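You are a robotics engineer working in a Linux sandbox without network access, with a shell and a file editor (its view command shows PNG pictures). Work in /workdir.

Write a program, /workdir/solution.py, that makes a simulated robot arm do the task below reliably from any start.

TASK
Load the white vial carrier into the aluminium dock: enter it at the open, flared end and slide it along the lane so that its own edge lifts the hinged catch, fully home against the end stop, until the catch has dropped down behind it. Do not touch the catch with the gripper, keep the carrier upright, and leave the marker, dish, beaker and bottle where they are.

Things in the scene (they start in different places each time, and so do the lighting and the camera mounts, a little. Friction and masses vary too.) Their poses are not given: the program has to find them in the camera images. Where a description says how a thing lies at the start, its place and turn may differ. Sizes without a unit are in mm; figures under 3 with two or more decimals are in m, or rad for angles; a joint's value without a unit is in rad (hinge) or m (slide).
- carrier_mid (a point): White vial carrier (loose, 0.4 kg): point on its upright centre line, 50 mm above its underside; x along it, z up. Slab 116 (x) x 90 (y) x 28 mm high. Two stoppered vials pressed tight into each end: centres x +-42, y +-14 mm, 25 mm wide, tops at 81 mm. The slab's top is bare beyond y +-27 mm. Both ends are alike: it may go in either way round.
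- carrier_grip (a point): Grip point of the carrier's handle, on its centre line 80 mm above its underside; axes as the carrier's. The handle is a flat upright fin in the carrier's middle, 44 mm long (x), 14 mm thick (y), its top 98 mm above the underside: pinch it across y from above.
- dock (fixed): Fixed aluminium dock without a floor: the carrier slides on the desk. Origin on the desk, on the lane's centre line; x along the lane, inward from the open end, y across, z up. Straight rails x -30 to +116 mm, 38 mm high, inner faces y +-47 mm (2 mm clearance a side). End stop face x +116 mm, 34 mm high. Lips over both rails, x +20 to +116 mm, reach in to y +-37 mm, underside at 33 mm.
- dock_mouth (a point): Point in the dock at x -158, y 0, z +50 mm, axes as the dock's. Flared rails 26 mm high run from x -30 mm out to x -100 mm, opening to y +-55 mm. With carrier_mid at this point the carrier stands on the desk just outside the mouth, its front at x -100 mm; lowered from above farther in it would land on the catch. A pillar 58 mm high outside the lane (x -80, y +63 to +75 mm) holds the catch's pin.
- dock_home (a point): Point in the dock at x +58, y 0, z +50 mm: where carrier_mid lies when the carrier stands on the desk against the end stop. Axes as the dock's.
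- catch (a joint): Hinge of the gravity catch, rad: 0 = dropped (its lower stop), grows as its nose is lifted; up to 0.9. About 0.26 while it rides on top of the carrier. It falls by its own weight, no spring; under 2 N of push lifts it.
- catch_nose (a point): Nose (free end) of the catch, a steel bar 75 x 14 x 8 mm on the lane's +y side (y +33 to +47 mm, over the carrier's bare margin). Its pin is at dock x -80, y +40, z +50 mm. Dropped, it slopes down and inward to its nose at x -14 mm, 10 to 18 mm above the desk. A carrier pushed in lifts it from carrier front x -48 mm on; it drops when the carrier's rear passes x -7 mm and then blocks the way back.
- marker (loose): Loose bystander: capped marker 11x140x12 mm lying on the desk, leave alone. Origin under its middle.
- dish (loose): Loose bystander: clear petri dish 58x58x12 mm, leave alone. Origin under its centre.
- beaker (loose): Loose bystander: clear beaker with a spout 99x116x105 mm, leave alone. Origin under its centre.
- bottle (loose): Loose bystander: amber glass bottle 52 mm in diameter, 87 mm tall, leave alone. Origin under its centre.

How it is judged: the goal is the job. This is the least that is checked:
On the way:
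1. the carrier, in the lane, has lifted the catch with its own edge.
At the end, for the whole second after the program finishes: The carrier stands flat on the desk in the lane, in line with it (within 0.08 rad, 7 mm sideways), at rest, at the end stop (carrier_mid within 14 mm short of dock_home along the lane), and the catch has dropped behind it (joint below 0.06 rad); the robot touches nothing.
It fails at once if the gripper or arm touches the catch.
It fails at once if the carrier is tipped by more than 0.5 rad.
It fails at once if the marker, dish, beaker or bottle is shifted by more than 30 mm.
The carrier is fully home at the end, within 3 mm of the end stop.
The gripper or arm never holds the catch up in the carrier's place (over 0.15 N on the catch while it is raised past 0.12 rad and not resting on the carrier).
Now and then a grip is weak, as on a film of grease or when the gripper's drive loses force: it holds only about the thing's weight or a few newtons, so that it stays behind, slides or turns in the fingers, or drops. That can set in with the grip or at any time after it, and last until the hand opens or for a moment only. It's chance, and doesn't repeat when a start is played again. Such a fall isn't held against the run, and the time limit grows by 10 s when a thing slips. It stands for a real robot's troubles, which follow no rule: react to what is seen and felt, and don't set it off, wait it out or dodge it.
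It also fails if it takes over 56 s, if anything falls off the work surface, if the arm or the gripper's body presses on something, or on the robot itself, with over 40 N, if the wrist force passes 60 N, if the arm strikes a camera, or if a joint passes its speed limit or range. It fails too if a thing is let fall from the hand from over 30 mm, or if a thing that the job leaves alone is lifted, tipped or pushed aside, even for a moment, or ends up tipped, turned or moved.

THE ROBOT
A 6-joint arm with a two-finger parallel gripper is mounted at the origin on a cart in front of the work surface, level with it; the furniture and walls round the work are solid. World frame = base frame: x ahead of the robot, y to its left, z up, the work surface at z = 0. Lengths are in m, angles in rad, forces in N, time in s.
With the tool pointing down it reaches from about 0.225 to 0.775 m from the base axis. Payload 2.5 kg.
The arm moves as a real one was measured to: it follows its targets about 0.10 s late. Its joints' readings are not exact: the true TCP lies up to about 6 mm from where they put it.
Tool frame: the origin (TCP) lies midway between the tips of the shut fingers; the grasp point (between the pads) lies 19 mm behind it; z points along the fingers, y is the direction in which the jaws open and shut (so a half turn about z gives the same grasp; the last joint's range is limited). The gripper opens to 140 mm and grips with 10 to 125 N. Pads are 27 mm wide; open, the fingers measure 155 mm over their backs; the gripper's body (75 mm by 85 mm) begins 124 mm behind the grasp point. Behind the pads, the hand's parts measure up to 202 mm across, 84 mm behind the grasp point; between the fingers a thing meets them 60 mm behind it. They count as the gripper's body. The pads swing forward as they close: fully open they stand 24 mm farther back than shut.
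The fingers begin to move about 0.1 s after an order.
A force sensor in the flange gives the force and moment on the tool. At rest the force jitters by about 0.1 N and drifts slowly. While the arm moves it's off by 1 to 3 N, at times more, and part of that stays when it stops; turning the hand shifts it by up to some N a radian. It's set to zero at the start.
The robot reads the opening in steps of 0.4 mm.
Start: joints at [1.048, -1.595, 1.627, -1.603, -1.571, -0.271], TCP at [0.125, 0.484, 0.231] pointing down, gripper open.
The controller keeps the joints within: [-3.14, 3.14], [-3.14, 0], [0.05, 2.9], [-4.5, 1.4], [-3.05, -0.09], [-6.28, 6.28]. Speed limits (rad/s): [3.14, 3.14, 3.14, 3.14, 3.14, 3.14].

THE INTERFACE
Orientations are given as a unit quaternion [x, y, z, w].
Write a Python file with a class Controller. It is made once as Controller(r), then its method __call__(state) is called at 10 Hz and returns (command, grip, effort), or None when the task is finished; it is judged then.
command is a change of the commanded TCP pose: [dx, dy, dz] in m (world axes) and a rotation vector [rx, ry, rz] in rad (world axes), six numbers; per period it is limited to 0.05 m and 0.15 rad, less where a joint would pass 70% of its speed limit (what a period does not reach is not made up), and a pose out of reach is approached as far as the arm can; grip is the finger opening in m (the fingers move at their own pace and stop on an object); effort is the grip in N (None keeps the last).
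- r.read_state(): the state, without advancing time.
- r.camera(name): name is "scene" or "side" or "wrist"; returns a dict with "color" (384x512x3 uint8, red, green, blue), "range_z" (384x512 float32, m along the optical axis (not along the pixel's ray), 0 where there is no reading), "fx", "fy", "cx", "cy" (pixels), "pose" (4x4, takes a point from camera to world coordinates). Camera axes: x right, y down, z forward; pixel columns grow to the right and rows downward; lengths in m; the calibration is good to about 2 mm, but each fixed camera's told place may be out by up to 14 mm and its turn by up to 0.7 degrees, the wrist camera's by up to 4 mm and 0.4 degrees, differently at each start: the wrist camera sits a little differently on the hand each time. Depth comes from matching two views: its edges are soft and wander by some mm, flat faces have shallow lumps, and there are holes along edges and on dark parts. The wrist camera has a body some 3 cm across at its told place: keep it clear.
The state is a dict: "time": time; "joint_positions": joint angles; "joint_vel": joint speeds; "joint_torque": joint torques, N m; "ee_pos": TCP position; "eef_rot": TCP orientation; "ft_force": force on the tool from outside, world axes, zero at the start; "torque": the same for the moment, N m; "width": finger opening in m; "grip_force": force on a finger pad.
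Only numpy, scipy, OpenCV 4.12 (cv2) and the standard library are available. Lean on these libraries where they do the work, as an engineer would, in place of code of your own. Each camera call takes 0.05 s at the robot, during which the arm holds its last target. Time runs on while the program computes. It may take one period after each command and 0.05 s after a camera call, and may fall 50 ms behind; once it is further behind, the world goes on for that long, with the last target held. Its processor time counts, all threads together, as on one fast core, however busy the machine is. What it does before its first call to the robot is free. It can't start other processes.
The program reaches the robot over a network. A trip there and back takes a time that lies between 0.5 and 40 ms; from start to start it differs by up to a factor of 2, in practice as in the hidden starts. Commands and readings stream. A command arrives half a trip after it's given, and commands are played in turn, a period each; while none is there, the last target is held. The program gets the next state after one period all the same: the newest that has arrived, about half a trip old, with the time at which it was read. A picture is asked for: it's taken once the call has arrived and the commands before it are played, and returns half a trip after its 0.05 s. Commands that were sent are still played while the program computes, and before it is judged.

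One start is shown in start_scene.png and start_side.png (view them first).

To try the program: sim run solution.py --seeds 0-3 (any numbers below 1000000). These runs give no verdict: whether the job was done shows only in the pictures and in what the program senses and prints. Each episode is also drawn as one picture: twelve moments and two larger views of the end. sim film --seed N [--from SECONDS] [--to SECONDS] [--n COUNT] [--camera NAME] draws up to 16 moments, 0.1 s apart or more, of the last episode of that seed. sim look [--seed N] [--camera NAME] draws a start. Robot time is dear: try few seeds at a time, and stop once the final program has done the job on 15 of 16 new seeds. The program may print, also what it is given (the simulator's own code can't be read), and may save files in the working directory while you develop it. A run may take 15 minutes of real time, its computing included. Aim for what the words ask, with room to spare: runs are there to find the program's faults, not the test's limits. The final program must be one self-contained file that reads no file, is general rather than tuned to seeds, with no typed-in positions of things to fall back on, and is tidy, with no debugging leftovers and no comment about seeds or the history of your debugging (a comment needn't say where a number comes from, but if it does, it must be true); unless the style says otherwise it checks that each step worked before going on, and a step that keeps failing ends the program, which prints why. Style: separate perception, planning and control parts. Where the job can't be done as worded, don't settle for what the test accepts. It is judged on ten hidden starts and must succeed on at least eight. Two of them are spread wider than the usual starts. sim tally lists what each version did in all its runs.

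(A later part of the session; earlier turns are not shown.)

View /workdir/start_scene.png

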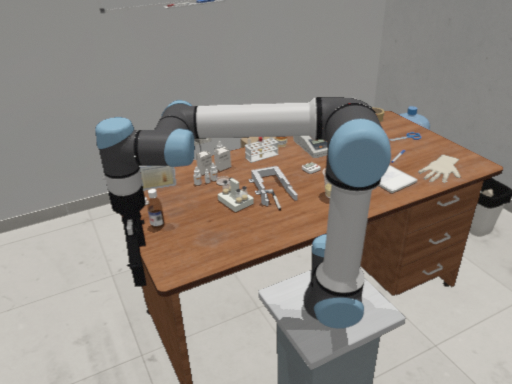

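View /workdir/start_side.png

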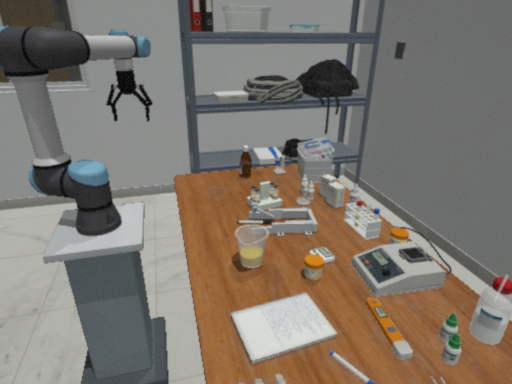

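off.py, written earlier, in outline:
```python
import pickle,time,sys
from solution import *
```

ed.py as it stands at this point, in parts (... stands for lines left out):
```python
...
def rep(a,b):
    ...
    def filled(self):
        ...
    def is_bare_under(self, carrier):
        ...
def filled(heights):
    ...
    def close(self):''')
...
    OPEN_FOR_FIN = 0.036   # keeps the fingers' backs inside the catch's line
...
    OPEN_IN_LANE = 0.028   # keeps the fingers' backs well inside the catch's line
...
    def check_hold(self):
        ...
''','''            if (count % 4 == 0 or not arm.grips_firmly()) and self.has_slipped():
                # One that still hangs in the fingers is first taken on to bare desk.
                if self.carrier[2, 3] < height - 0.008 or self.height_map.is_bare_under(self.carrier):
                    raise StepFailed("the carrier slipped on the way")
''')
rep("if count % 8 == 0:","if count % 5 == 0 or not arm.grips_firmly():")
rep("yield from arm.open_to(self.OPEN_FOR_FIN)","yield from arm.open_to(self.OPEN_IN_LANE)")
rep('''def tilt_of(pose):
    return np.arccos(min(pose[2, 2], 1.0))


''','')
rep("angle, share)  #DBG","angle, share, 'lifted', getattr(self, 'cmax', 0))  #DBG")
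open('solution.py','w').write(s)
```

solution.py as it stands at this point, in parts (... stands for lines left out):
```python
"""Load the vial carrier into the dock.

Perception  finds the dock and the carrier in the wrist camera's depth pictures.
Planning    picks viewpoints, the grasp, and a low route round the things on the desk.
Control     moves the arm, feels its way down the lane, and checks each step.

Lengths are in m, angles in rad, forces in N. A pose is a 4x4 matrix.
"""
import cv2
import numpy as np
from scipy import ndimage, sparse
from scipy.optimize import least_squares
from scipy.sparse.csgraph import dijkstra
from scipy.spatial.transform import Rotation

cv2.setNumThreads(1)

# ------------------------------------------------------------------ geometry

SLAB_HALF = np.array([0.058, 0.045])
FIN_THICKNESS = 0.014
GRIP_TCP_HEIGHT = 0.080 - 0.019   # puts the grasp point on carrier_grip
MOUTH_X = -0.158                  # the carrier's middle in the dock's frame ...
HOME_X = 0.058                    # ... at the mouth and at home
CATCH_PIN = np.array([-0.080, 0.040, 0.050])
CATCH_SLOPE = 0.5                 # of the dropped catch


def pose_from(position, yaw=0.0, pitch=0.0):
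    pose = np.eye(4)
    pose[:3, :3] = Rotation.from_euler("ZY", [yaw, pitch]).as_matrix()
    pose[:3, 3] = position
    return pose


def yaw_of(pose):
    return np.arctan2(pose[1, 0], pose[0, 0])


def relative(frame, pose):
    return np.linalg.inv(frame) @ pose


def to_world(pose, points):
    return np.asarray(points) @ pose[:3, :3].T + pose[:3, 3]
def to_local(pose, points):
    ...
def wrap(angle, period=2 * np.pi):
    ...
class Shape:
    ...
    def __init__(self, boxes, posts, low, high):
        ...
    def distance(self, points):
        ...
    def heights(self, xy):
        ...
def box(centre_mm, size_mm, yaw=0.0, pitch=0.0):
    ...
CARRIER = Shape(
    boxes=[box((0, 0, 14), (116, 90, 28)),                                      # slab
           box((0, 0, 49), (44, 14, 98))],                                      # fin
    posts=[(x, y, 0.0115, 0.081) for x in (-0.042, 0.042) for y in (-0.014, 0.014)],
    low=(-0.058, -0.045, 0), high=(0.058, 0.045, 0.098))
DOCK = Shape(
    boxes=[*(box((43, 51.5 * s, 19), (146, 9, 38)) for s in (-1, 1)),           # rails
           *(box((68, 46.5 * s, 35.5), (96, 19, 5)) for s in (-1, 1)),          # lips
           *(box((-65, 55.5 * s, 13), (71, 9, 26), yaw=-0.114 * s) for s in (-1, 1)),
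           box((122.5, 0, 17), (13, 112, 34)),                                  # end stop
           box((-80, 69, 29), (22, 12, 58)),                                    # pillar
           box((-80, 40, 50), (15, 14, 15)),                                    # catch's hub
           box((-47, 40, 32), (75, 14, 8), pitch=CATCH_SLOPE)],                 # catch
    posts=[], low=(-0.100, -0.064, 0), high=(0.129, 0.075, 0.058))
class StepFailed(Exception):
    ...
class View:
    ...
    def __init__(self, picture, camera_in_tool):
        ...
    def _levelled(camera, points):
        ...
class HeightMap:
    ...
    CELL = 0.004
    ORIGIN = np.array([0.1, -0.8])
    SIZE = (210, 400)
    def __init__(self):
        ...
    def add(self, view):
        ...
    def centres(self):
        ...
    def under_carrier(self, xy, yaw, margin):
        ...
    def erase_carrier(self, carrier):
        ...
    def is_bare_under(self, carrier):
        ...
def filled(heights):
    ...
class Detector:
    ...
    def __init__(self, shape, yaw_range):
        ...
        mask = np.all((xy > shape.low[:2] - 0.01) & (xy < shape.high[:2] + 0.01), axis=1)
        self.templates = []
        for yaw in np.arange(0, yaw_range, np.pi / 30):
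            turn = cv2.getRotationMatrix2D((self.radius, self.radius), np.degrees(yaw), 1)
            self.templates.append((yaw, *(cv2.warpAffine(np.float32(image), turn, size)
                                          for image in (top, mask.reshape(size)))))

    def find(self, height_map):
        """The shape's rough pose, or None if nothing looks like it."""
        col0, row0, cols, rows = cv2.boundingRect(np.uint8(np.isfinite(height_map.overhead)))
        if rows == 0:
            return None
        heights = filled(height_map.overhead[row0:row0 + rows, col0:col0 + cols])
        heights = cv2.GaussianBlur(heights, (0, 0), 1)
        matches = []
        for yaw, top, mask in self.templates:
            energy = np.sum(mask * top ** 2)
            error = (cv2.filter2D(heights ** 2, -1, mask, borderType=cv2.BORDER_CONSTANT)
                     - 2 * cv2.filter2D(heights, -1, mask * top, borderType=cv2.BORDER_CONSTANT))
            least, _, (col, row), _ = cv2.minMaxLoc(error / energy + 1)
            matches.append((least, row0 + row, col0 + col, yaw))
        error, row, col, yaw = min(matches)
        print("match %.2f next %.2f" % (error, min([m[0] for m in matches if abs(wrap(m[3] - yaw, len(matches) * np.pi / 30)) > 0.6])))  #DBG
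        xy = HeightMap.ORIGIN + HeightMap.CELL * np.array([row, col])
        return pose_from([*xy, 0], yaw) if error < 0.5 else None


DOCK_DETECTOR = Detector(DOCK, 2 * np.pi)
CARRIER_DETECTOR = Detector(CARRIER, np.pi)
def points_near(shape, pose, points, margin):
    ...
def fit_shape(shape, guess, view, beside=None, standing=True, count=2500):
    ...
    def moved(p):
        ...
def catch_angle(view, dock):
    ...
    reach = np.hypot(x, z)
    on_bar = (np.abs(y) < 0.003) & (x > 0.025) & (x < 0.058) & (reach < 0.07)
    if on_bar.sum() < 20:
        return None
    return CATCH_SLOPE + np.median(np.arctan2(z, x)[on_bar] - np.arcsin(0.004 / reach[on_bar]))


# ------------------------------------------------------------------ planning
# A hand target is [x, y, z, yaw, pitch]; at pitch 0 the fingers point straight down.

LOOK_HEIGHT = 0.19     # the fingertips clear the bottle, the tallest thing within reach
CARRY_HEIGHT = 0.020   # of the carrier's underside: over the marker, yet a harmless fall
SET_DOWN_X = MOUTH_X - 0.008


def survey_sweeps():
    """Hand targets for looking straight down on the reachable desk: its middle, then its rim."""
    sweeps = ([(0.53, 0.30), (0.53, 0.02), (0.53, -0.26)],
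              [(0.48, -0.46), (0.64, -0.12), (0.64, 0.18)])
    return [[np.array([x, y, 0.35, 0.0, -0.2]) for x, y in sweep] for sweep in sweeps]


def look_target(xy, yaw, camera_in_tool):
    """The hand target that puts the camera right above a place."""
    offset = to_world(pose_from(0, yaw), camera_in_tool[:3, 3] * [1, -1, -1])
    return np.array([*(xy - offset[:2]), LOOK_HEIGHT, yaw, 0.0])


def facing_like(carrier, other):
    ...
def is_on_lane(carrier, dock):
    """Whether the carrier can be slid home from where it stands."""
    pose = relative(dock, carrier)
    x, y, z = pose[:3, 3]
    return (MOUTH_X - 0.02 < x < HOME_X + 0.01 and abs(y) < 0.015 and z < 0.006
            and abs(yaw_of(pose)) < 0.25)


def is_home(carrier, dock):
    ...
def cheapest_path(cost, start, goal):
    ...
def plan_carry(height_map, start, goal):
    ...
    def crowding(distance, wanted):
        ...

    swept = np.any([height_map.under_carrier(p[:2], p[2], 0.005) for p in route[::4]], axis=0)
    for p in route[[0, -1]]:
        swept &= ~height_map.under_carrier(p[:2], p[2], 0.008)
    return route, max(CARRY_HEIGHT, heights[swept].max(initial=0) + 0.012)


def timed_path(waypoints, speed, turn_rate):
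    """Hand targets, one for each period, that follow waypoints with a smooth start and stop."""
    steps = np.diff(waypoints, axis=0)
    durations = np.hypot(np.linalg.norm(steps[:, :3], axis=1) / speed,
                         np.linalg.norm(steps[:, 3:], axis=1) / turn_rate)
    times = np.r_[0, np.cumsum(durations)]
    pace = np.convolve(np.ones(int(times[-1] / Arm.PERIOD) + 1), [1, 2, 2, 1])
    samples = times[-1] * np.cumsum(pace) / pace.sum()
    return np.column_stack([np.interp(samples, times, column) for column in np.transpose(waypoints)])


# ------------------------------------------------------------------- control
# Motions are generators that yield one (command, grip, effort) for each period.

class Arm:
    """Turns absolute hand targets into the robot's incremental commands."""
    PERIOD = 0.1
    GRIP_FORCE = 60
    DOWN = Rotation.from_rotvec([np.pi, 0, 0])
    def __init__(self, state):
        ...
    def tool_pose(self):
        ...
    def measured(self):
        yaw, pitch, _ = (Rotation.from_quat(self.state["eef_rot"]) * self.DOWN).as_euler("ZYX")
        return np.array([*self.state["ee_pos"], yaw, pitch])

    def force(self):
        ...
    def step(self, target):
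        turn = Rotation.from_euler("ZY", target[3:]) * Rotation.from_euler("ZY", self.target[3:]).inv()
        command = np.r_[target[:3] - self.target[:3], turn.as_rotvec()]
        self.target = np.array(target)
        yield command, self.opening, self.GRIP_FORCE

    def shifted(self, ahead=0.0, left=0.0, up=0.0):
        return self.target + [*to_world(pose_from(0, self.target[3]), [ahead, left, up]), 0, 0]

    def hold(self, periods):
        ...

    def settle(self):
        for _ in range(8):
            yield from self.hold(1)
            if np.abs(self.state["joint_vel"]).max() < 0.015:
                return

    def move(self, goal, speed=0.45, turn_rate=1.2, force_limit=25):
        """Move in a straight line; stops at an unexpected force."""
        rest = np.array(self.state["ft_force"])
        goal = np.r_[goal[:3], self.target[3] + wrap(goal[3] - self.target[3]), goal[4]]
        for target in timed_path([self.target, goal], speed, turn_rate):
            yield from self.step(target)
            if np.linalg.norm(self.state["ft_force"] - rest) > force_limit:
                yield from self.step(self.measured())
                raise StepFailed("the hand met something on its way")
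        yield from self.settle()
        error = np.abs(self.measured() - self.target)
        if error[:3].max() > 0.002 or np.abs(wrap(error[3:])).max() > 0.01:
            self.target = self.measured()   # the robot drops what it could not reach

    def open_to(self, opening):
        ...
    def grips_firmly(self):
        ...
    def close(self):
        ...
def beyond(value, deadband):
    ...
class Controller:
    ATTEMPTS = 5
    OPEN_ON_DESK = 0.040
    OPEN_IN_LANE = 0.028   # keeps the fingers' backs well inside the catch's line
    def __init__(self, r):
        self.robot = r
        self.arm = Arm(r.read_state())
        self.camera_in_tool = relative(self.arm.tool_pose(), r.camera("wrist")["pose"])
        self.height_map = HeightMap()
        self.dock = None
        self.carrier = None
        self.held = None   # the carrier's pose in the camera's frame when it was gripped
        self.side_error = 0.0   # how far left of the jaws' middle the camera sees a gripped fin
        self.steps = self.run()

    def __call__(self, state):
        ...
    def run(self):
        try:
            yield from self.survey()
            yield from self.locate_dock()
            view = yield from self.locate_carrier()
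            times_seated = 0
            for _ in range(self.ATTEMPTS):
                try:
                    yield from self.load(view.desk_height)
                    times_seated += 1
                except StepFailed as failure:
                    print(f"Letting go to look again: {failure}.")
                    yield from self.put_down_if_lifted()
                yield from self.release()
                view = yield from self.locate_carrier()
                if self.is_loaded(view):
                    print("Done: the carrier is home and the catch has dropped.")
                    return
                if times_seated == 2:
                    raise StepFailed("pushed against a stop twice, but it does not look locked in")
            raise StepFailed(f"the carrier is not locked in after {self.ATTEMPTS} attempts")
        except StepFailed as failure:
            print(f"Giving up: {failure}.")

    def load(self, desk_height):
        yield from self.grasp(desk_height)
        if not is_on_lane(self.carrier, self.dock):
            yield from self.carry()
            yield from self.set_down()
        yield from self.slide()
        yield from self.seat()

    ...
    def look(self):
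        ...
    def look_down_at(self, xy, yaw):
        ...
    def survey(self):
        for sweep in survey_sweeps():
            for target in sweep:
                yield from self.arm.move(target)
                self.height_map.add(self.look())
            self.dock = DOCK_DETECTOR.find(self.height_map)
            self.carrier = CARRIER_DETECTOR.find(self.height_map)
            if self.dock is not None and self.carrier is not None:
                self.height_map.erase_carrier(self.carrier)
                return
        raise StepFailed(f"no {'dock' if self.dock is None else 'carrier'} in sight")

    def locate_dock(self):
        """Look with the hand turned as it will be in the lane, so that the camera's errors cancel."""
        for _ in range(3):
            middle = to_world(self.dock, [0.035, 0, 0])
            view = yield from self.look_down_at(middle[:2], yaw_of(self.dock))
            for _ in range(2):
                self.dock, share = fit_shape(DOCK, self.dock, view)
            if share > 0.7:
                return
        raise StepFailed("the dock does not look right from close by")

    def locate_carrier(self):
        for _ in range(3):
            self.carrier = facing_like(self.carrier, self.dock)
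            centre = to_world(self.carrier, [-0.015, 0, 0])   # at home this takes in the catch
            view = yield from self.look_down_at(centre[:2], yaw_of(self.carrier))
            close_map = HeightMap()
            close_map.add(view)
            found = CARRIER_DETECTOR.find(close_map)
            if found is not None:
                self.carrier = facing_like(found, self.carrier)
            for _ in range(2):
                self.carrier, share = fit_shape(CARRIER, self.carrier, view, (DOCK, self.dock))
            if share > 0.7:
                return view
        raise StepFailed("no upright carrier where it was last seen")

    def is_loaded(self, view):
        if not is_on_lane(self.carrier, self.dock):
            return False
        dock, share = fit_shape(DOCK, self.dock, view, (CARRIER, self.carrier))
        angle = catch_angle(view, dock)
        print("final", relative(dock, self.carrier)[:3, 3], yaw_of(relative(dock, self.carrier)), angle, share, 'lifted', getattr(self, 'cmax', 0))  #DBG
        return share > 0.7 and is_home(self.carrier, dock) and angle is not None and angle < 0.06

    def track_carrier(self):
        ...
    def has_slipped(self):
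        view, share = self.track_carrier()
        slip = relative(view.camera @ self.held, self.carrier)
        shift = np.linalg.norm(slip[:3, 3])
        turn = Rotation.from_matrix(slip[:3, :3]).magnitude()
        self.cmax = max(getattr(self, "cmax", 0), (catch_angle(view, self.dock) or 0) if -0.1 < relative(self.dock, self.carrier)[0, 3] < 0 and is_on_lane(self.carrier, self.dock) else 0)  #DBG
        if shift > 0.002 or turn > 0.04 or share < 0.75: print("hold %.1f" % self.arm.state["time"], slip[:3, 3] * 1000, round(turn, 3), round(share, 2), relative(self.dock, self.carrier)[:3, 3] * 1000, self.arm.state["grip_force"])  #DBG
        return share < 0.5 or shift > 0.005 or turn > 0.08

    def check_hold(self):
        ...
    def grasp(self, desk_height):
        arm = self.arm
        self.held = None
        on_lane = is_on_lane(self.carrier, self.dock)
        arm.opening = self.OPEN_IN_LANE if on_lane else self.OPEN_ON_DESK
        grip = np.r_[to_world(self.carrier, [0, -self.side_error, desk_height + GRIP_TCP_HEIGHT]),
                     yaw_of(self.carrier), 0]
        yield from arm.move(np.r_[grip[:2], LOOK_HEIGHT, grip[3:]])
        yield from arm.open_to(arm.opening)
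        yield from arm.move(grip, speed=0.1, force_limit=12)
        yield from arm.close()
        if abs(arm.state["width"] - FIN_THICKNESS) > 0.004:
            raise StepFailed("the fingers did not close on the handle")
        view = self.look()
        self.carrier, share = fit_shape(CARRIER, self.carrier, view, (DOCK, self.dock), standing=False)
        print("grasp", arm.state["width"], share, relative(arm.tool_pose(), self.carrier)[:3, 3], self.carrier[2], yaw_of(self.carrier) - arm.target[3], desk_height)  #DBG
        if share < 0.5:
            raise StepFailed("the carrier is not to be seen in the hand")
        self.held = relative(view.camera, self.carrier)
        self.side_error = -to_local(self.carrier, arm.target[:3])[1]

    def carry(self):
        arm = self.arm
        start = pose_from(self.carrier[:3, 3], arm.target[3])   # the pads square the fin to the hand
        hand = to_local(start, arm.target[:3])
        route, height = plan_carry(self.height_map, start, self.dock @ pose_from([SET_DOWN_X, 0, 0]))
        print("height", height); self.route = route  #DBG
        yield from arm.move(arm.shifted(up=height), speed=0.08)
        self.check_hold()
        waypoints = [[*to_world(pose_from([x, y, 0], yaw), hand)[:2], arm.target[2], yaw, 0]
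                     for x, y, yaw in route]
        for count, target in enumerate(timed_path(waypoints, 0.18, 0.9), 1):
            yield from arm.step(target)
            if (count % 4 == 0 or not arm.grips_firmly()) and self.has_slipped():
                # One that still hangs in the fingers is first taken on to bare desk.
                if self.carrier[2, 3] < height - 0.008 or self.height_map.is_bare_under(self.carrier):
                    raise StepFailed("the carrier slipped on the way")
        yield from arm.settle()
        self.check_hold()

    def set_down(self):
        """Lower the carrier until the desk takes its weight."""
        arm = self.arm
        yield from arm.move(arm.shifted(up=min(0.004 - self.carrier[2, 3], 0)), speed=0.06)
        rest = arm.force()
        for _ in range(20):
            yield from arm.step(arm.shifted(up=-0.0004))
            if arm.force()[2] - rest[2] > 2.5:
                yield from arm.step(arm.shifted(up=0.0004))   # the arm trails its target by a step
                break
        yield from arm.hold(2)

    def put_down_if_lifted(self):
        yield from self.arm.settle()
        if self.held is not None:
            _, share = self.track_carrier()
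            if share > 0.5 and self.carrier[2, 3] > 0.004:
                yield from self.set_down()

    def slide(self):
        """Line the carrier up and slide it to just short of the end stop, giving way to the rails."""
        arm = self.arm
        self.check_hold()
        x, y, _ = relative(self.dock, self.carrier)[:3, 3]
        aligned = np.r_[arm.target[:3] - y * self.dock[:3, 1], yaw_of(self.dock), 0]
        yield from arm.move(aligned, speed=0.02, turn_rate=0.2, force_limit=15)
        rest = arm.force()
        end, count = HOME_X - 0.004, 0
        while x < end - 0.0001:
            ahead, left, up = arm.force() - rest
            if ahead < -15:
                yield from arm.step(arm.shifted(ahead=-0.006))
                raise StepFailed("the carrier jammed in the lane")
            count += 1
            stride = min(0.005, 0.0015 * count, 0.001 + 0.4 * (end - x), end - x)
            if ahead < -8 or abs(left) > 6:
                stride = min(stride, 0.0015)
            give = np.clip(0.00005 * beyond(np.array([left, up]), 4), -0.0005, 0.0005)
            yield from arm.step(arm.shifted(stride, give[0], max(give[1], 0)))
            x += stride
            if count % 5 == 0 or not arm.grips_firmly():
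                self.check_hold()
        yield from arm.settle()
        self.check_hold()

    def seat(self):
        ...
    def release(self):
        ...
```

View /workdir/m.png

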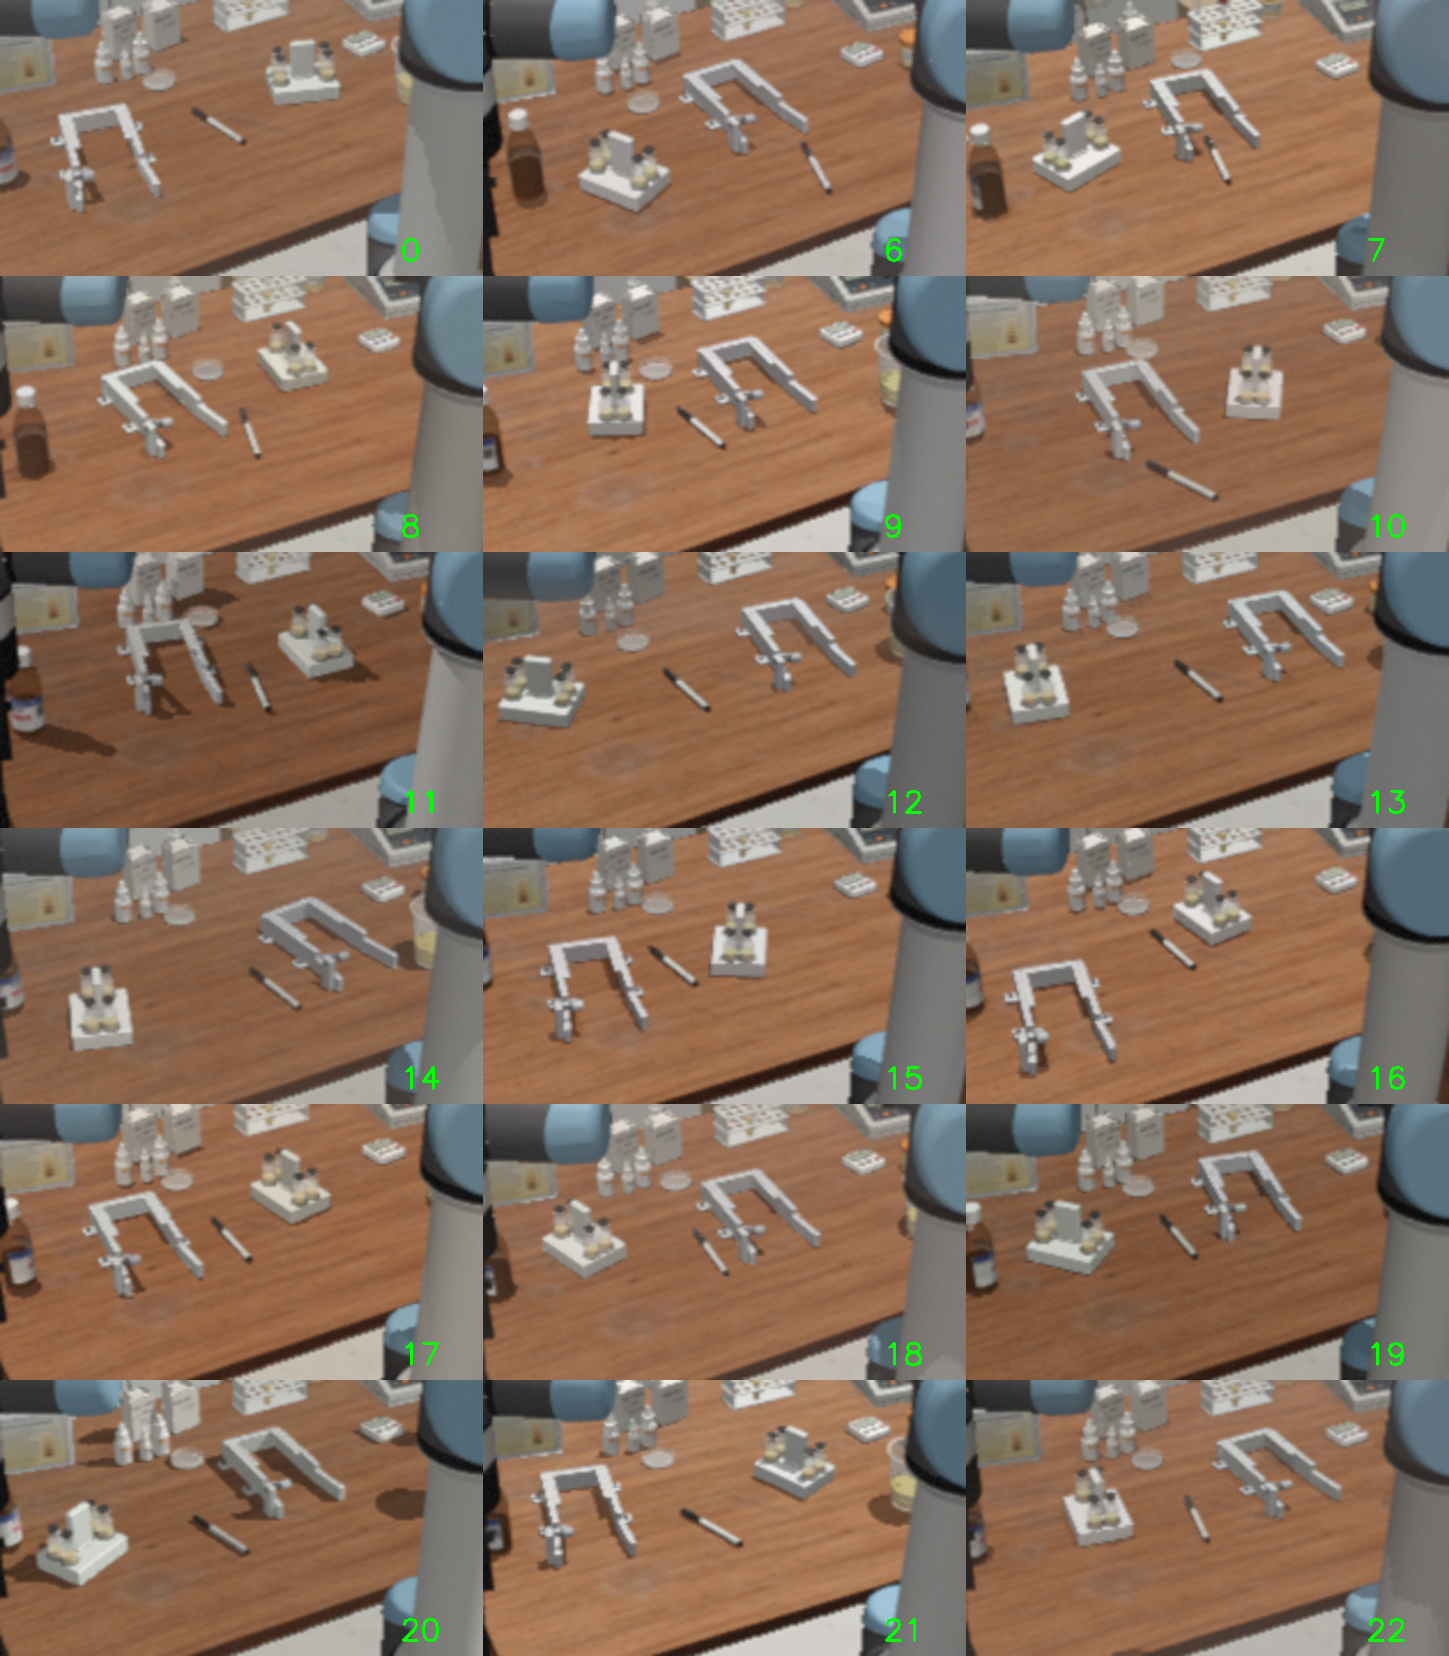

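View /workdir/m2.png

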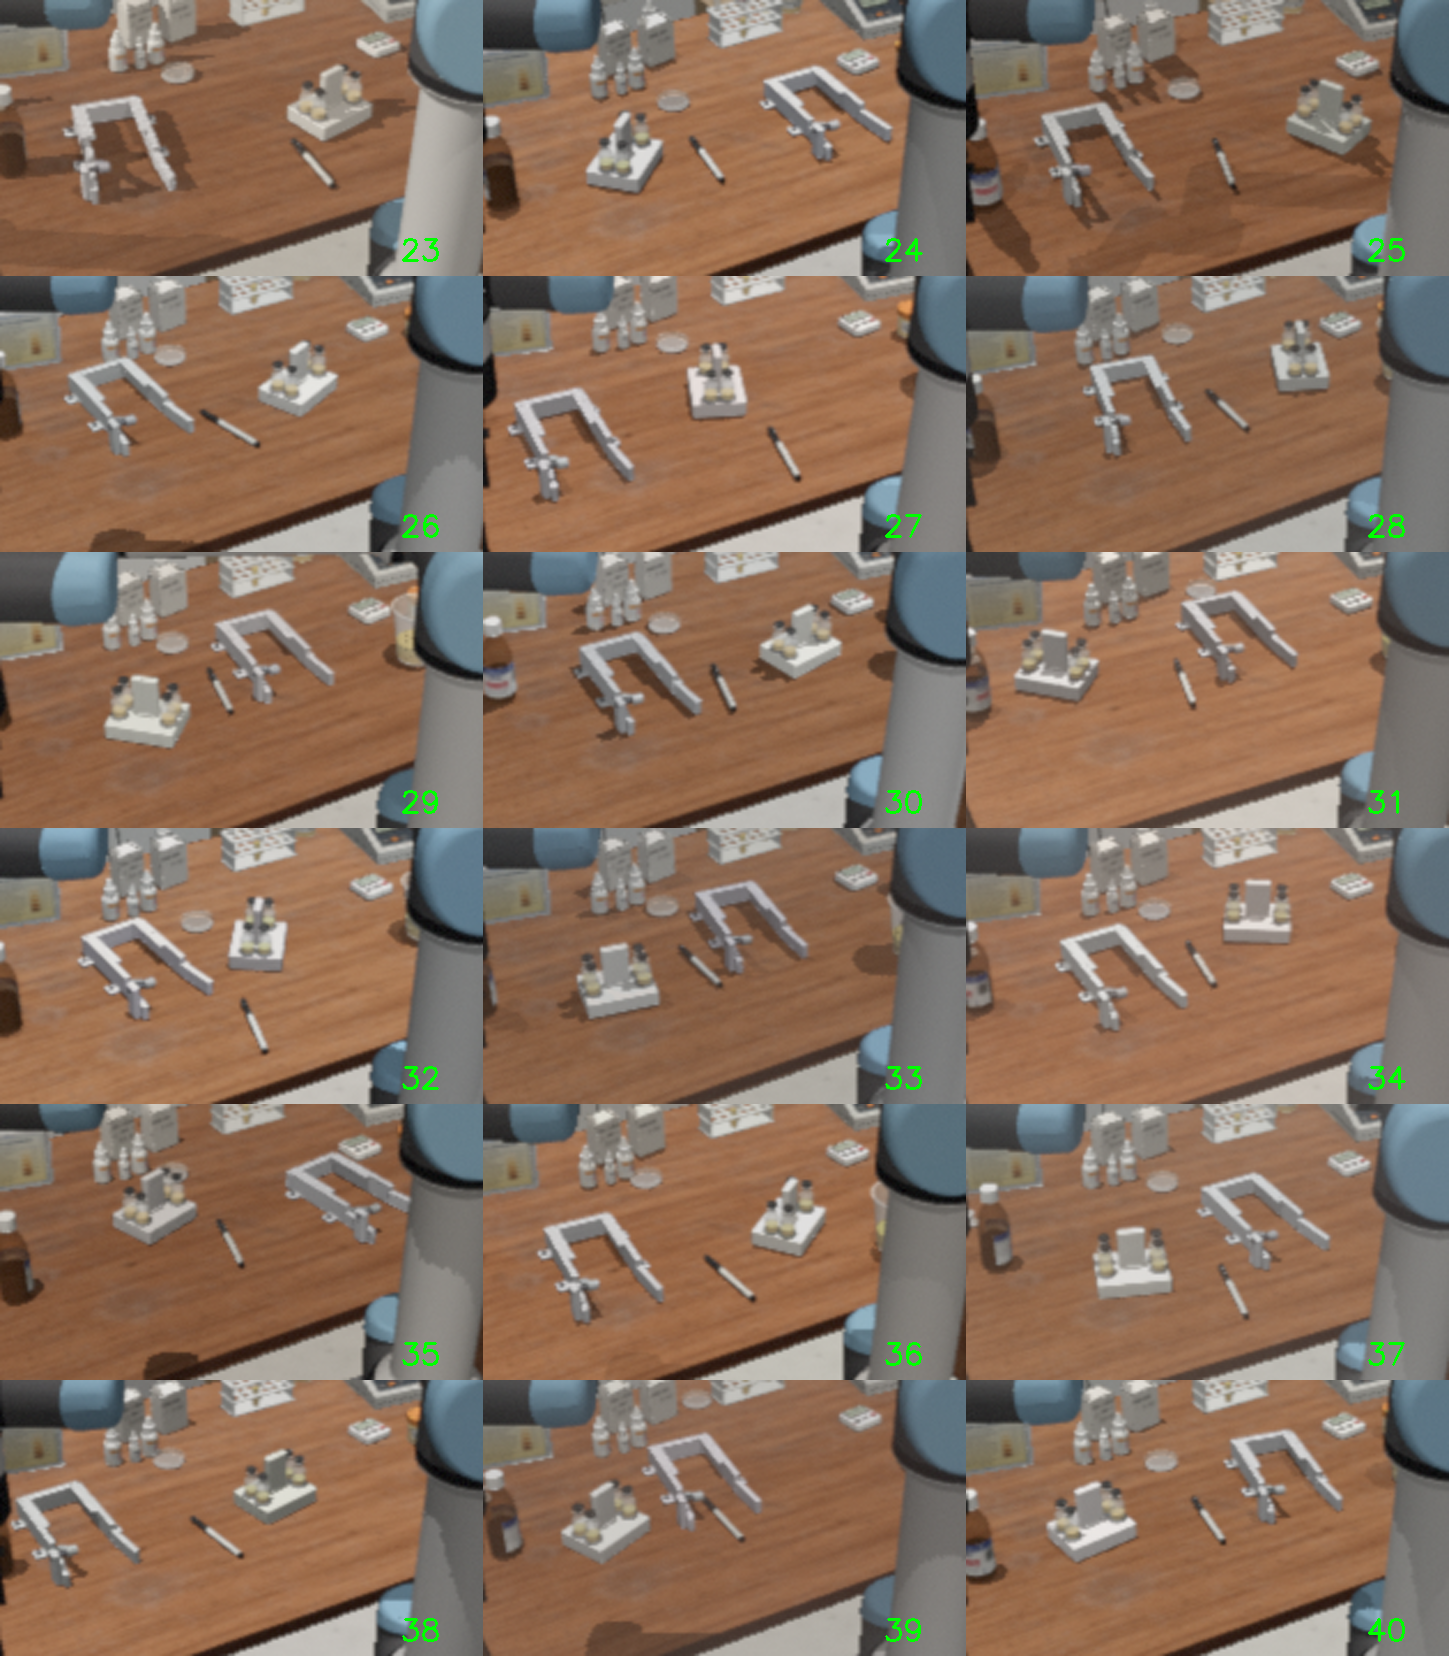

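```bash
cd /workdir; cat > ed.py <<'E'
s=open('solution.py').read()
def rep(a,b):
    global s
    assert s.count(a)==1,a
    s=s.replace(a,b)
def between(a,b,new):
    global s
    i=s.index(a);j=s.index(b,i);s=s[:i]+new+s[j:]
rep("import least_squares","import least_squares, linprog")
rep('''SLAB_HALF = np.array([0.058, 0.045])
''','''SLAB_HALF = np.array([0.058, 0.045])
SLAB_HEIGHT = 0.028
''')
rep('''CATCH_SLOPE = 0.5                 # of the dropped catch
''','''CATCH_SLOPE = 0.5                 # of the dropped catch
HUB_RADIUS = 0.008                # of the catch's hub round its pin
LIP_START_X = 0.020
LIP_UNDERSIDE = 0.033
LOW_THING_HEIGHT = 0.012          # the marker and the dish
''')
rep('''def pose_from(position, yaw=0.0, pitch=0.0):
    pose = np.eye(4)
    pose[:3, :3] = Rotation.from_euler("ZY", [yaw, pitch])''','''def pose_from(position, yaw=0.0, pitch=0.0, roll=0.0):
    pose = np.eye(4)
    pose[:3, :3] = Rotation.from_euler("ZYX", [yaw, pitch, roll])''')
rep('''def relative(frame''','''def tilt_of(pose):
    return np.arccos(min(pose[2, 2], 1.0))


def relative(frame''')
rep('''

# ------------------------------------------------------------------ planning
# A hand target is [x, y, z, yaw, pitch]; at pitch 0 the fingers point straight down.
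''','''

def things_in_lane(view, dock, x_from, x_to):
    """Points, in the dock's frame, of whatever lies in a stretch of the carrier's way in."""
    cell = 0.002
    points = to_local(pose_from([*dock[:2, 3], 0], yaw_of(dock)), view.points[~view.on_edge])
    x, y, z = points.T
    points = points[(x > x_from) & (x < x_to) & (np.abs(y) < 0.07) & (z > 0.005)]
    if len(points):
        to_dock = np.min([DOCK.distance(points * [1, 1, 0] + [0, 0, height])
                          for height in np.arange(0.012, 0.055, 0.006)], axis=0)
        points = points[to_dock > 0.005]
    cells = tuple(((points[:, :2] - [x_from, -0.07]) / cell).astype(int).T)
    covered = np.zeros((int((x_to - x_from) / cell) + 1, 71), bool)
    covered[cells] = True
    blobs, _ = ndimage.label(ndimage.binary_opening(covered, np.ones((2, 2))))
    solid = (blobs > 0) & (np.bincount(blobs.ravel())[blobs] >= 15)
    return points[solid[cells] & (np.abs(points[:, 1]) < SLAB_HALF[1] + 0.005)]


# ------------------------------------------------------------------ planning
# A hand target is [x, y, z, yaw, pitch, roll]; without pitch and roll the fingers point down.
''')
rep("0.35, 0.0, -0.2])","0.35, 0, -0.2, 0])")
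rep("LOOK_HEIGHT, yaw, 0.0])","LOOK_HEIGHT, yaw, 0, 0])")
rep('''    """Whether the carrier can be slid home from where it stands."""''','''    """Whether the carrier can be taken straight in from where it is."""''')
rep("abs(y) < 0.015 and z < 0.006","abs(y) < 0.015 and z < 0.016")
rep('''def timed_path(''','''def roomiest_attitude(x, things):
    """The [z, pitch, roll] of a carrier at x in the lane that best clears the things below
    it and the catch's hub and the lips above it, and the clearance which that leaves."""
    half_length, half_width = SLAB_HALF
    reach = half_length + ENTRY_MARGIN
    below = [(px, py, LOW_THING_HEIGHT) for px, py in things if abs(px - x) < reach]
    above = []
    if abs(CATCH_PIN[0] - x) < reach + HUB_RADIUS / 2:
        above += [(CATCH_PIN[0], y, CATCH_PIN[2] - HUB_RADIUS) for y in (0.033, half_width)]
    if x + reach + 0.003 > LIP_START_X:
        above += [(LIP_START_X, y, LIP_UNDERSIDE) for y in (-half_width, half_width)]

    # Unknowns: z, pitch, roll, clearance. For small angles the underside's height is linear in them.
    def underside(px, py):
        return np.array([1, x - px, py, 0])

    clearance = np.array([0, 0, 0, 1])
    limits = ([(clearance - underside(px, py), -top) for px, py, top in below]
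              + [(clearance + underside(px, py), z - SLAB_HEIGHT) for px, py, z in above]
              + [(clearance / 2 - underside(x + half_length, y), 0) for y in (-half_width, half_width)])
    best = linprog([0.01, 0.0001, -0.002, -1], *zip(*limits),
                   bounds=[(0, CARRY_HEIGHT), (0, 0.16), (-0.04, 0), (None, 0.004)])
    return best.x[:3], best.x[3]


def plan_entry(things):
    """Carrier poses [x, z, pitch, roll] in the dock that enter the mouth nose down over a low
    thing lying there, and end level beyond it. There are none if the way in is bare."""
    if len(things) == 0:
        return np.empty((0, 4))
    if np.percentile(things[:, 2], 95) > LOW_THING_HEIGHT + 0.004:
        raise StepFailed("a tall thing that must be left alone stands in the dock's way in")
    places = np.unique(np.round(things[:, :2] / 0.002), axis=0) * 0.002
    clear_x = max(places[:, 0].max() + SLAB_HALF[0] + ENTRY_MARGIN + 0.0001, SET_DOWN_X)
    stations = np.r_[np.arange(SET_DOWN_X, clear_x, ENTRY_MARGIN / 2), clear_x]
    attitudes, clearances = zip(*(roomiest_attitude(x, places) for x in stations))
    print("things", things.min(0), things.max(0), "tip", things[np.argmax(things[:, 0])], "clear", min(clearances))  #DBG
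    if min(clearances) < 0.001:
        raise StepFailed("a thing that must be left alone lies too far in the lane to get past")
    return np.c_[stations, attitudes]


def timed_path(''')
rep('''SET_DOWN_X = MOUTH_X - 0.008
''','''SET_DOWN_X = MOUTH_X - 0.008
ENTRY_MARGIN = 0.006   # kept along the lane when stepping over a thing in the mouth
''')
rep("GRIP_FORCE = 60","GRIP_FORCE = 35   # ample for the carrier's weight, yet the pads give way in a hard jam")
rep('''        yaw, pitch, _ = (Rotation.from_quat(self.state["eef_rot"]) * self.DOWN).as_euler("ZYX")
        return np.array([*self.state["ee_pos"], yaw, pitch])''','''        angles = (Rotation.from_quat(self.state["eef_rot"]) * self.DOWN).as_euler("ZYX")
        return np.r_[self.state["ee_pos"], angles]''')
rep('''        turn = Rotation.from_euler("ZY", target[3:]) * Rotation.from_euler("ZY", self.target[3:]).inv()
        command = np.r_[target[:3] - self.target[:3], turn.as_rotvec()]''','''        old, new = (Rotation.from_euler("ZYX", t[3:]) for t in (self.target, target))
        command = np.r_[target[:3] - self.target[:3], (new * old.inv()).as_rotvec()]''')
rep("self.target[3]), goal[4]]","self.target[3]), goal[4:]]")
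rep("[ahead, left, up]), 0, 0]","[ahead, left, up]), 0, 0, 0]")
rep("def find(self, height_map):\n        \"\"\"The shape's rough pose, or None if nothing looks like it.","def find(self, height_map, tolerance):\n        \"\"\"The shape's rough pose, or None if the relative squared error is too large everywhere.")
rep("if error < 0.5 else","if error < tolerance else")
rep("DOCK_DETECTOR.find(self.height_map)","DOCK_DETECTOR.find(self.height_map, 0.5)")
rep("CARRIER_DETECTOR.find(self.height_map)","CARRIER_DETECTOR.find(self.height_map, 0.22)")
rep("CARRIER_DETECTOR.find(close_map)","CARRIER_DETECTOR.find(close_map, 0.35)")
rep('''        self.held = None   # the carrier's pose in the camera's frame when it was gripped
''','''        self.entry = None
        self.held = None        # the carrier's pose in the camera's frame when it was gripped
        self.hand = None        # the hand's pose in the carrier's frame
        self.rest_height = 0.0  # the height that the camera gives a carrier standing on the desk
''')
rep('''            yield from self.locate_dock()
''','''            view = yield from self.locate_dock()
            yield from self.inspect_lane(view)
''')
rep('''            if share > 0.7:
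                return
        raise StepFailed("the dock does not look right from close by")
''','''            if share > 0.7:
                return view
        raise StepFailed("the dock does not look right from close by")

    def inspect_lane(self, dock_view):
        mouth = to_world(self.dock, [-0.11, 0, 0])
        mouth_view = yield from self.look_down_at(mouth[:2], yaw_of(self.dock))
        self.entry = plan_entry(np.vstack([
            things_in_lane(mouth_view, self.dock, SET_DOWN_X - SLAB_HALF[0] - 0.02, -0.02),
            things_in_lane(dock_view, self.dock, -0.04, HOME_X + SLAB_HALF[0])]))
''')
rep('''            yield from self.carry()
            yield from self.set_down()
''','''            yield from self.carry()
        yield from self.step_over()
        yield from self.set_down()
''')
rep('''                self.carrier, share = fit_shape(CARRIER, self.carrier, view, (DOCK, self.dock))
''','''                self.carrier, share = fit_shape(CARRIER, self.carrier, view, (DOCK, self.dock),
                                                standing=False)
''')
rep('''        return share < 0.5 or shift > 0.005 or turn > 0.08
''','''        self.smax = np.maximum(getattr(self, "smax", 0), [shift, turn, abs(slip[2, 3]), tilt_of(slip)])  #DBG
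        return (share < 0.5 or shift > 0.005 or turn > 0.08
                or slip[2, 3] < -0.0015 or tilt_of(slip) > 0.035)
''')
rep("getattr(self, 'cmax', 0))","getattr(self, 'cmax', 0), getattr(self, 'smax', 0))")
rep('''                     yaw_of(self.carrier), 0]''','''                     yaw_of(self.carrier), 0, 0]''')
between("        self.side_error = -to_local","        print(\"height\"",'''        carrier = self.carrier
        if tilt_of(carrier) < 0.02 and carrier[2, 3] < 0.003:
            # The desk levels the carrier and the pads square it more exactly than the camera sees.
            carrier = pose_from(carrier[:3, 3], arm.target[3])
            self.rest_height = carrier[2, 3]
        self.hand = relative(carrier, pose_from(arm.target[:3], arm.target[3]))
        self.side_error = -self.hand[1, 3]

    def target_for(self, carrier):
        """The hand target that gives the held carrier a pose."""
        hand = carrier @ self.hand
        yaw, pitch, roll = Rotation.from_matrix(hand[:3, :3]).as_euler("ZYX")
        return np.r_[hand[:3, 3], self.arm.target[3] + wrap(yaw - self.arm.target[3]), pitch, roll]

    def carry(self):
        arm = self.arm
        start = pose_from(self.carrier[:3, 3], arm.target[3])
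        route, height = plan_carry(self.height_map, start, self.dock @ pose_from([SET_DOWN_X, 0, 0]))
''')
rep('''        waypoints = [[*to_world(pose_from([x, y, 0], yaw), hand)[:2], arm.target[2], yaw, 0]
                     for x, y, yaw in route]
''','''        waypoints = [arm.target] + [self.target_for(pose_from([x, y, self.rest_height + height], yaw))
                                    for x, y, yaw in route]
''')
between("    def set_down(self):","    def put_down_if",'''    def step_over(self):
        """Take the carrier through what is left of the planned entry over a thing in the mouth."""
        arm = self.arm
        entry = self.entry[self.entry[:, 0] > relative(self.dock, self.carrier)[0, 3] - 0.0015]
        if len(entry) == 0:
            return
        # The gaps are narrow, so the camera corrects the arm's idea of the carrier's height.
        commanded = pose_from(arm.target[:3], *arm.target[3:]) @ np.linalg.inv(self.hand)
        base = commanded[2, 3] - self.carrier[2, 3] + self.rest_height
        lane = pose_from([*self.dock[:2, 3], base], yaw_of(self.dock))
        waypoints = [arm.target] + [self.target_for(lane @ pose_from([x, 0, z], 0, pitch, roll))
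                                    for x, z, pitch, roll in entry]
        rest = arm.force()
        for count, target in enumerate(timed_path(waypoints, 0.03, 0.2), 1):
            yield from arm.step(target)
            if np.linalg.norm(arm.force() - rest) > 14:
                yield from arm.back_off()
                raise StepFailed("the carrier jammed in the mouth")
            if count % 4 == 0 or not arm.grips_firmly():
                self.check_hold()
        yield from arm.settle()
        self.check_hold()

    def set_down(self):
        """Lower the carrier until the desk takes its weight."""
        arm = self.arm
        height = self.carrier[2, 3] - self.rest_height
        if height < 0.0005:
            return
        if height > 0.004:
            yield from arm.move(arm.shifted(up=0.003 - height), speed=0.06, force_limit=12)
        rest = arm.force()
        for _ in range(int((min(height, 0.004) + 0.002) / 0.0004)):
            yield from arm.step(arm.shifted(up=-0.0004))
            if arm.force()[2] - rest[2] > 2.5:
                yield from arm.step(arm.shifted(up=0.0004))   # the arm trails its target by a step
                yield from arm.hold(2)
                return
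        raise StepFailed("the desk was not felt under the carrier")

''')
between("    def put_down_if","    def slide",'''    def put_down_if_lifted(self):
        """Before letting go, lower a carrier that still hangs in the fingers onto what is below."""
        yield from self.arm.settle()
        if self.held is None:
            return
        _, share = self.track_carrier()
        gap = self.carrier[2, 3] - self.rest_height - np.abs(self.carrier[2, :2]) @ SLAB_HALF
        if not self.height_map.is_bare_under(self.carrier):
            gap -= LOW_THING_HEIGHT
        if share > 0.5 and gap > 0.001:
            yield from self.arm.move(self.arm.shifted(up=-gap), speed=0.04)

''')
rep("yaw_of(self.dock), 0]\n        yield from arm.move(aligned","yaw_of(self.dock), arm.target[4:]]\n        yield from arm.move(aligned")
rep('''            if ahead < -15:
                yield from arm.step(arm.shifted(ahead=-0.006))
''','''            if ahead < -11:
                yield from arm.back_off()
''')
rep("stride = min(0.005, 0.0015 * count","stride = min(0.003, 0.0015 * count")
rep('''            if ahead < -8 or abs(left) > 6:
                stride = min(stride, 0.0015)''','''            if ahead < -6 or abs(left) > 6:
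                stride = min(stride, 0.0012)''')
rep('''    def move(self, goal,''','''    def back_off(self):
        """Drop what the arm has not reached yet, and draw back a little."""
        yield from self.step(self.measured() + self.shifted(ahead=-0.003) - self.target)

    def move(self, goal,''')
rep("picks viewpoints, the grasp, and a low route round the things on the desk.","picks viewpoints, a low route round the things on the desk, and the way in.")
open('solution.py','w').write(s)
E
python3 ed.py; python3 - <<'E'
from off import *
import glob
for f in glob.glob('data/r_*'):
    d=pickle.load(open(f,'rb'));v=View(d['pics'][3][1],d['cit'])
    D=d['dock'].copy();D[2,3]=0;o=[]
    for p in d['pics'][3:]:
        P=to_local(D,View(p[1],d['cit']).points)
        m=(abs(P[:,0]+.08)<.003)&(abs(P[:,1]-.04)<.004);m2=(abs(P[:,0]+.08)<.004)&(abs(P[:,1]-.069)<.002)
        if m.sum()>50 and m2.sum()>10:o.append((np.median(P[m,2]),np.median(P[m2,2])))
    print(f,len(things_in_lane(v,d['dock'],-.04,.116)),np.array(o).T)
for m in(-.2,-.12,-.1,-.08,-.07,-.06):
    x,y=np.mgrid[m-.14:m:.001,-.005:.005:.001];t=time.time()
    try:e=plan_entry(np.c_[x.ravel(),y.ravel(),0*x.ravel()+.01]);print(time.time()-t)
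    except StepFailed as z:print(z)
    if m in(-.12,-.08):print(e[::2],e[-1])
E
```

```text
data/r_624_200.pkl 0 [[0.0195 0.0585 0.0586 0.0586 0.0587 0.0587]
 [0.0586 0.0588 0.0589 0.0588 0.0589 0.0589]]
data/r_588_255.pkl 0 [[0.0573 0.0563 0.0556 0.0583 0.0584 0.059 ]
 [0.0588 0.058  0.0572 0.0589 0.0588 0.0594]]
data/r_556_206.pkl 0 [[0.057  0.0578 0.0588 0.0588 0.0587 0.0588]
 [0.0584 0.0591 0.0588 0.0589 0.0593 0.059 ]]
data/r_592_168.pkl 0 [[0.058  0.0589 0.059  0.0592 0.0592 0.0591]
 [0.0579 0.0591 0.0594 0.0591 0.0592 0.0593]]
things [-0.34  -0.005  0.01 ] [-0.201  0.004  0.01 ] tip [-0.201 -0.005  0.01 ] clear 0.004
0.02602839469909668
things [-0.26  -0.005  0.01 ] [-0.121  0.004  0.01 ] tip [-0.121 -0.005  0.01 ] clear 0.0036072727272727255
0.06629300117492676
[[-0.166   0.016  -0.      0.    ]
 [-0.16    0.016  -0.      0.    ]
 [-0.154   0.016   0.      0.    ]
 [-0.148   0.02    0.1411 -0.0123]
 [-0.142   0.0193  0.15    0.    ]
 [-0.136   0.0184  0.15    0.    ]
 [-0.13    0.0175  0.15    0.    ]
 [-0.124   0.0166  0.15    0.    ]
 [-0.118   0.0157  0.15    0.    ]
 [-0.112   0.0148  0.15    0.    ]
 [-0.106   0.0138  0.16    0.    ]
 [-0.1     0.0128  0.16    0.    ]
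 [-0.094   0.0118  0.16    0.    ]
 [-0.088   0.011   0.1556  0.    ]
 [-0.082   0.0107  0.1399 -0.014 ]
 [-0.076   0.0108  0.1214 -0.0395]
 [-0.07    0.0103  0.1138 -0.04  ]
 [-0.064   0.0099  0.1072 -0.04  ]
 [-0.058   0.0095  0.1014 -0.04  ]] [-0.0559  0.002   0.      0.    ]
things [-0.24  -0.005  0.01 ] [-0.101  0.004  0.01 ] tip [-0.101 -0.005  0.01 ] clear 0.002269781856234404
0.07857346534729004
things [-0.22  -0.005  0.01 ] [-0.081  0.004  0.01 ] tip [-0.081 -0.005  0.01 ] clear 0.0012879677469860658
0.09241271018981934
[[-0.166   0.016  -0.      0.    ]
 [-0.16    0.016   0.      0.    ]
 [-0.154   0.016   0.      0.    ]
 [-0.148   0.02    0.0948 -0.04  ]
 [-0.142   0.02    0.1026 -0.04  ]
 [-0.136   0.02    0.1138 -0.04  ]
 [-0.13    0.02    0.1278 -0.04  ]
 [-0.124   0.02    0.1456 -0.04  ]
 [-0.118   0.0197  0.16   -0.04  ]
 [-0.112   0.0187  0.16   -0.04  ]
 [-0.106   0.0177  0.16   -0.04  ]
 [-0.1     0.0168  0.16   -0.04  ]
 [-0.094   0.0158  0.16   -0.04  ]
 [-0.088   0.0149  0.16   -0.04  ]
 [-0.082   0.0139  0.16   -0.04  ]
 [-0.076   0.0129  0.16   -0.04  ]
 [-0.07    0.012   0.16   -0.04  ]
 [-0.064   0.0112  0.1477 -0.04  ]
 [-0.058   0.0106  0.1368 -0.04  ]
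 [-0.052   0.01    0.1274 -0.04  ]
 [-0.046   0.0095  0.1199 -0.0383]
 [-0.04    0.0089  0.1148 -0.0318]
 [-0.034   0.0083  0.1102 -0.0259]
 [-0.028   0.0078  0.1059 -0.0204]
 [-0.022   0.0073  0.102  -0.0154]
 [-0.0179  0.0017  0.      0.    ]] [-0.0179  0.0017  0.      0.    ]
things [-0.21  -0.005  0.01 ] [-0.071  0.004  0.01 ] tip [-0.071 -0.005  0.01 ] clear 0.0008009401911985476
a thing that must be left alone lies too far in the lane to get past
things [-0.2   -0.005  0.01 ] [-0.061  0.004  0.01 ] tip [-0.061 -0.005  0.01 ] clear 0.00024571309075700494
a thing that must be left alone lies too far in the lane to get past
```

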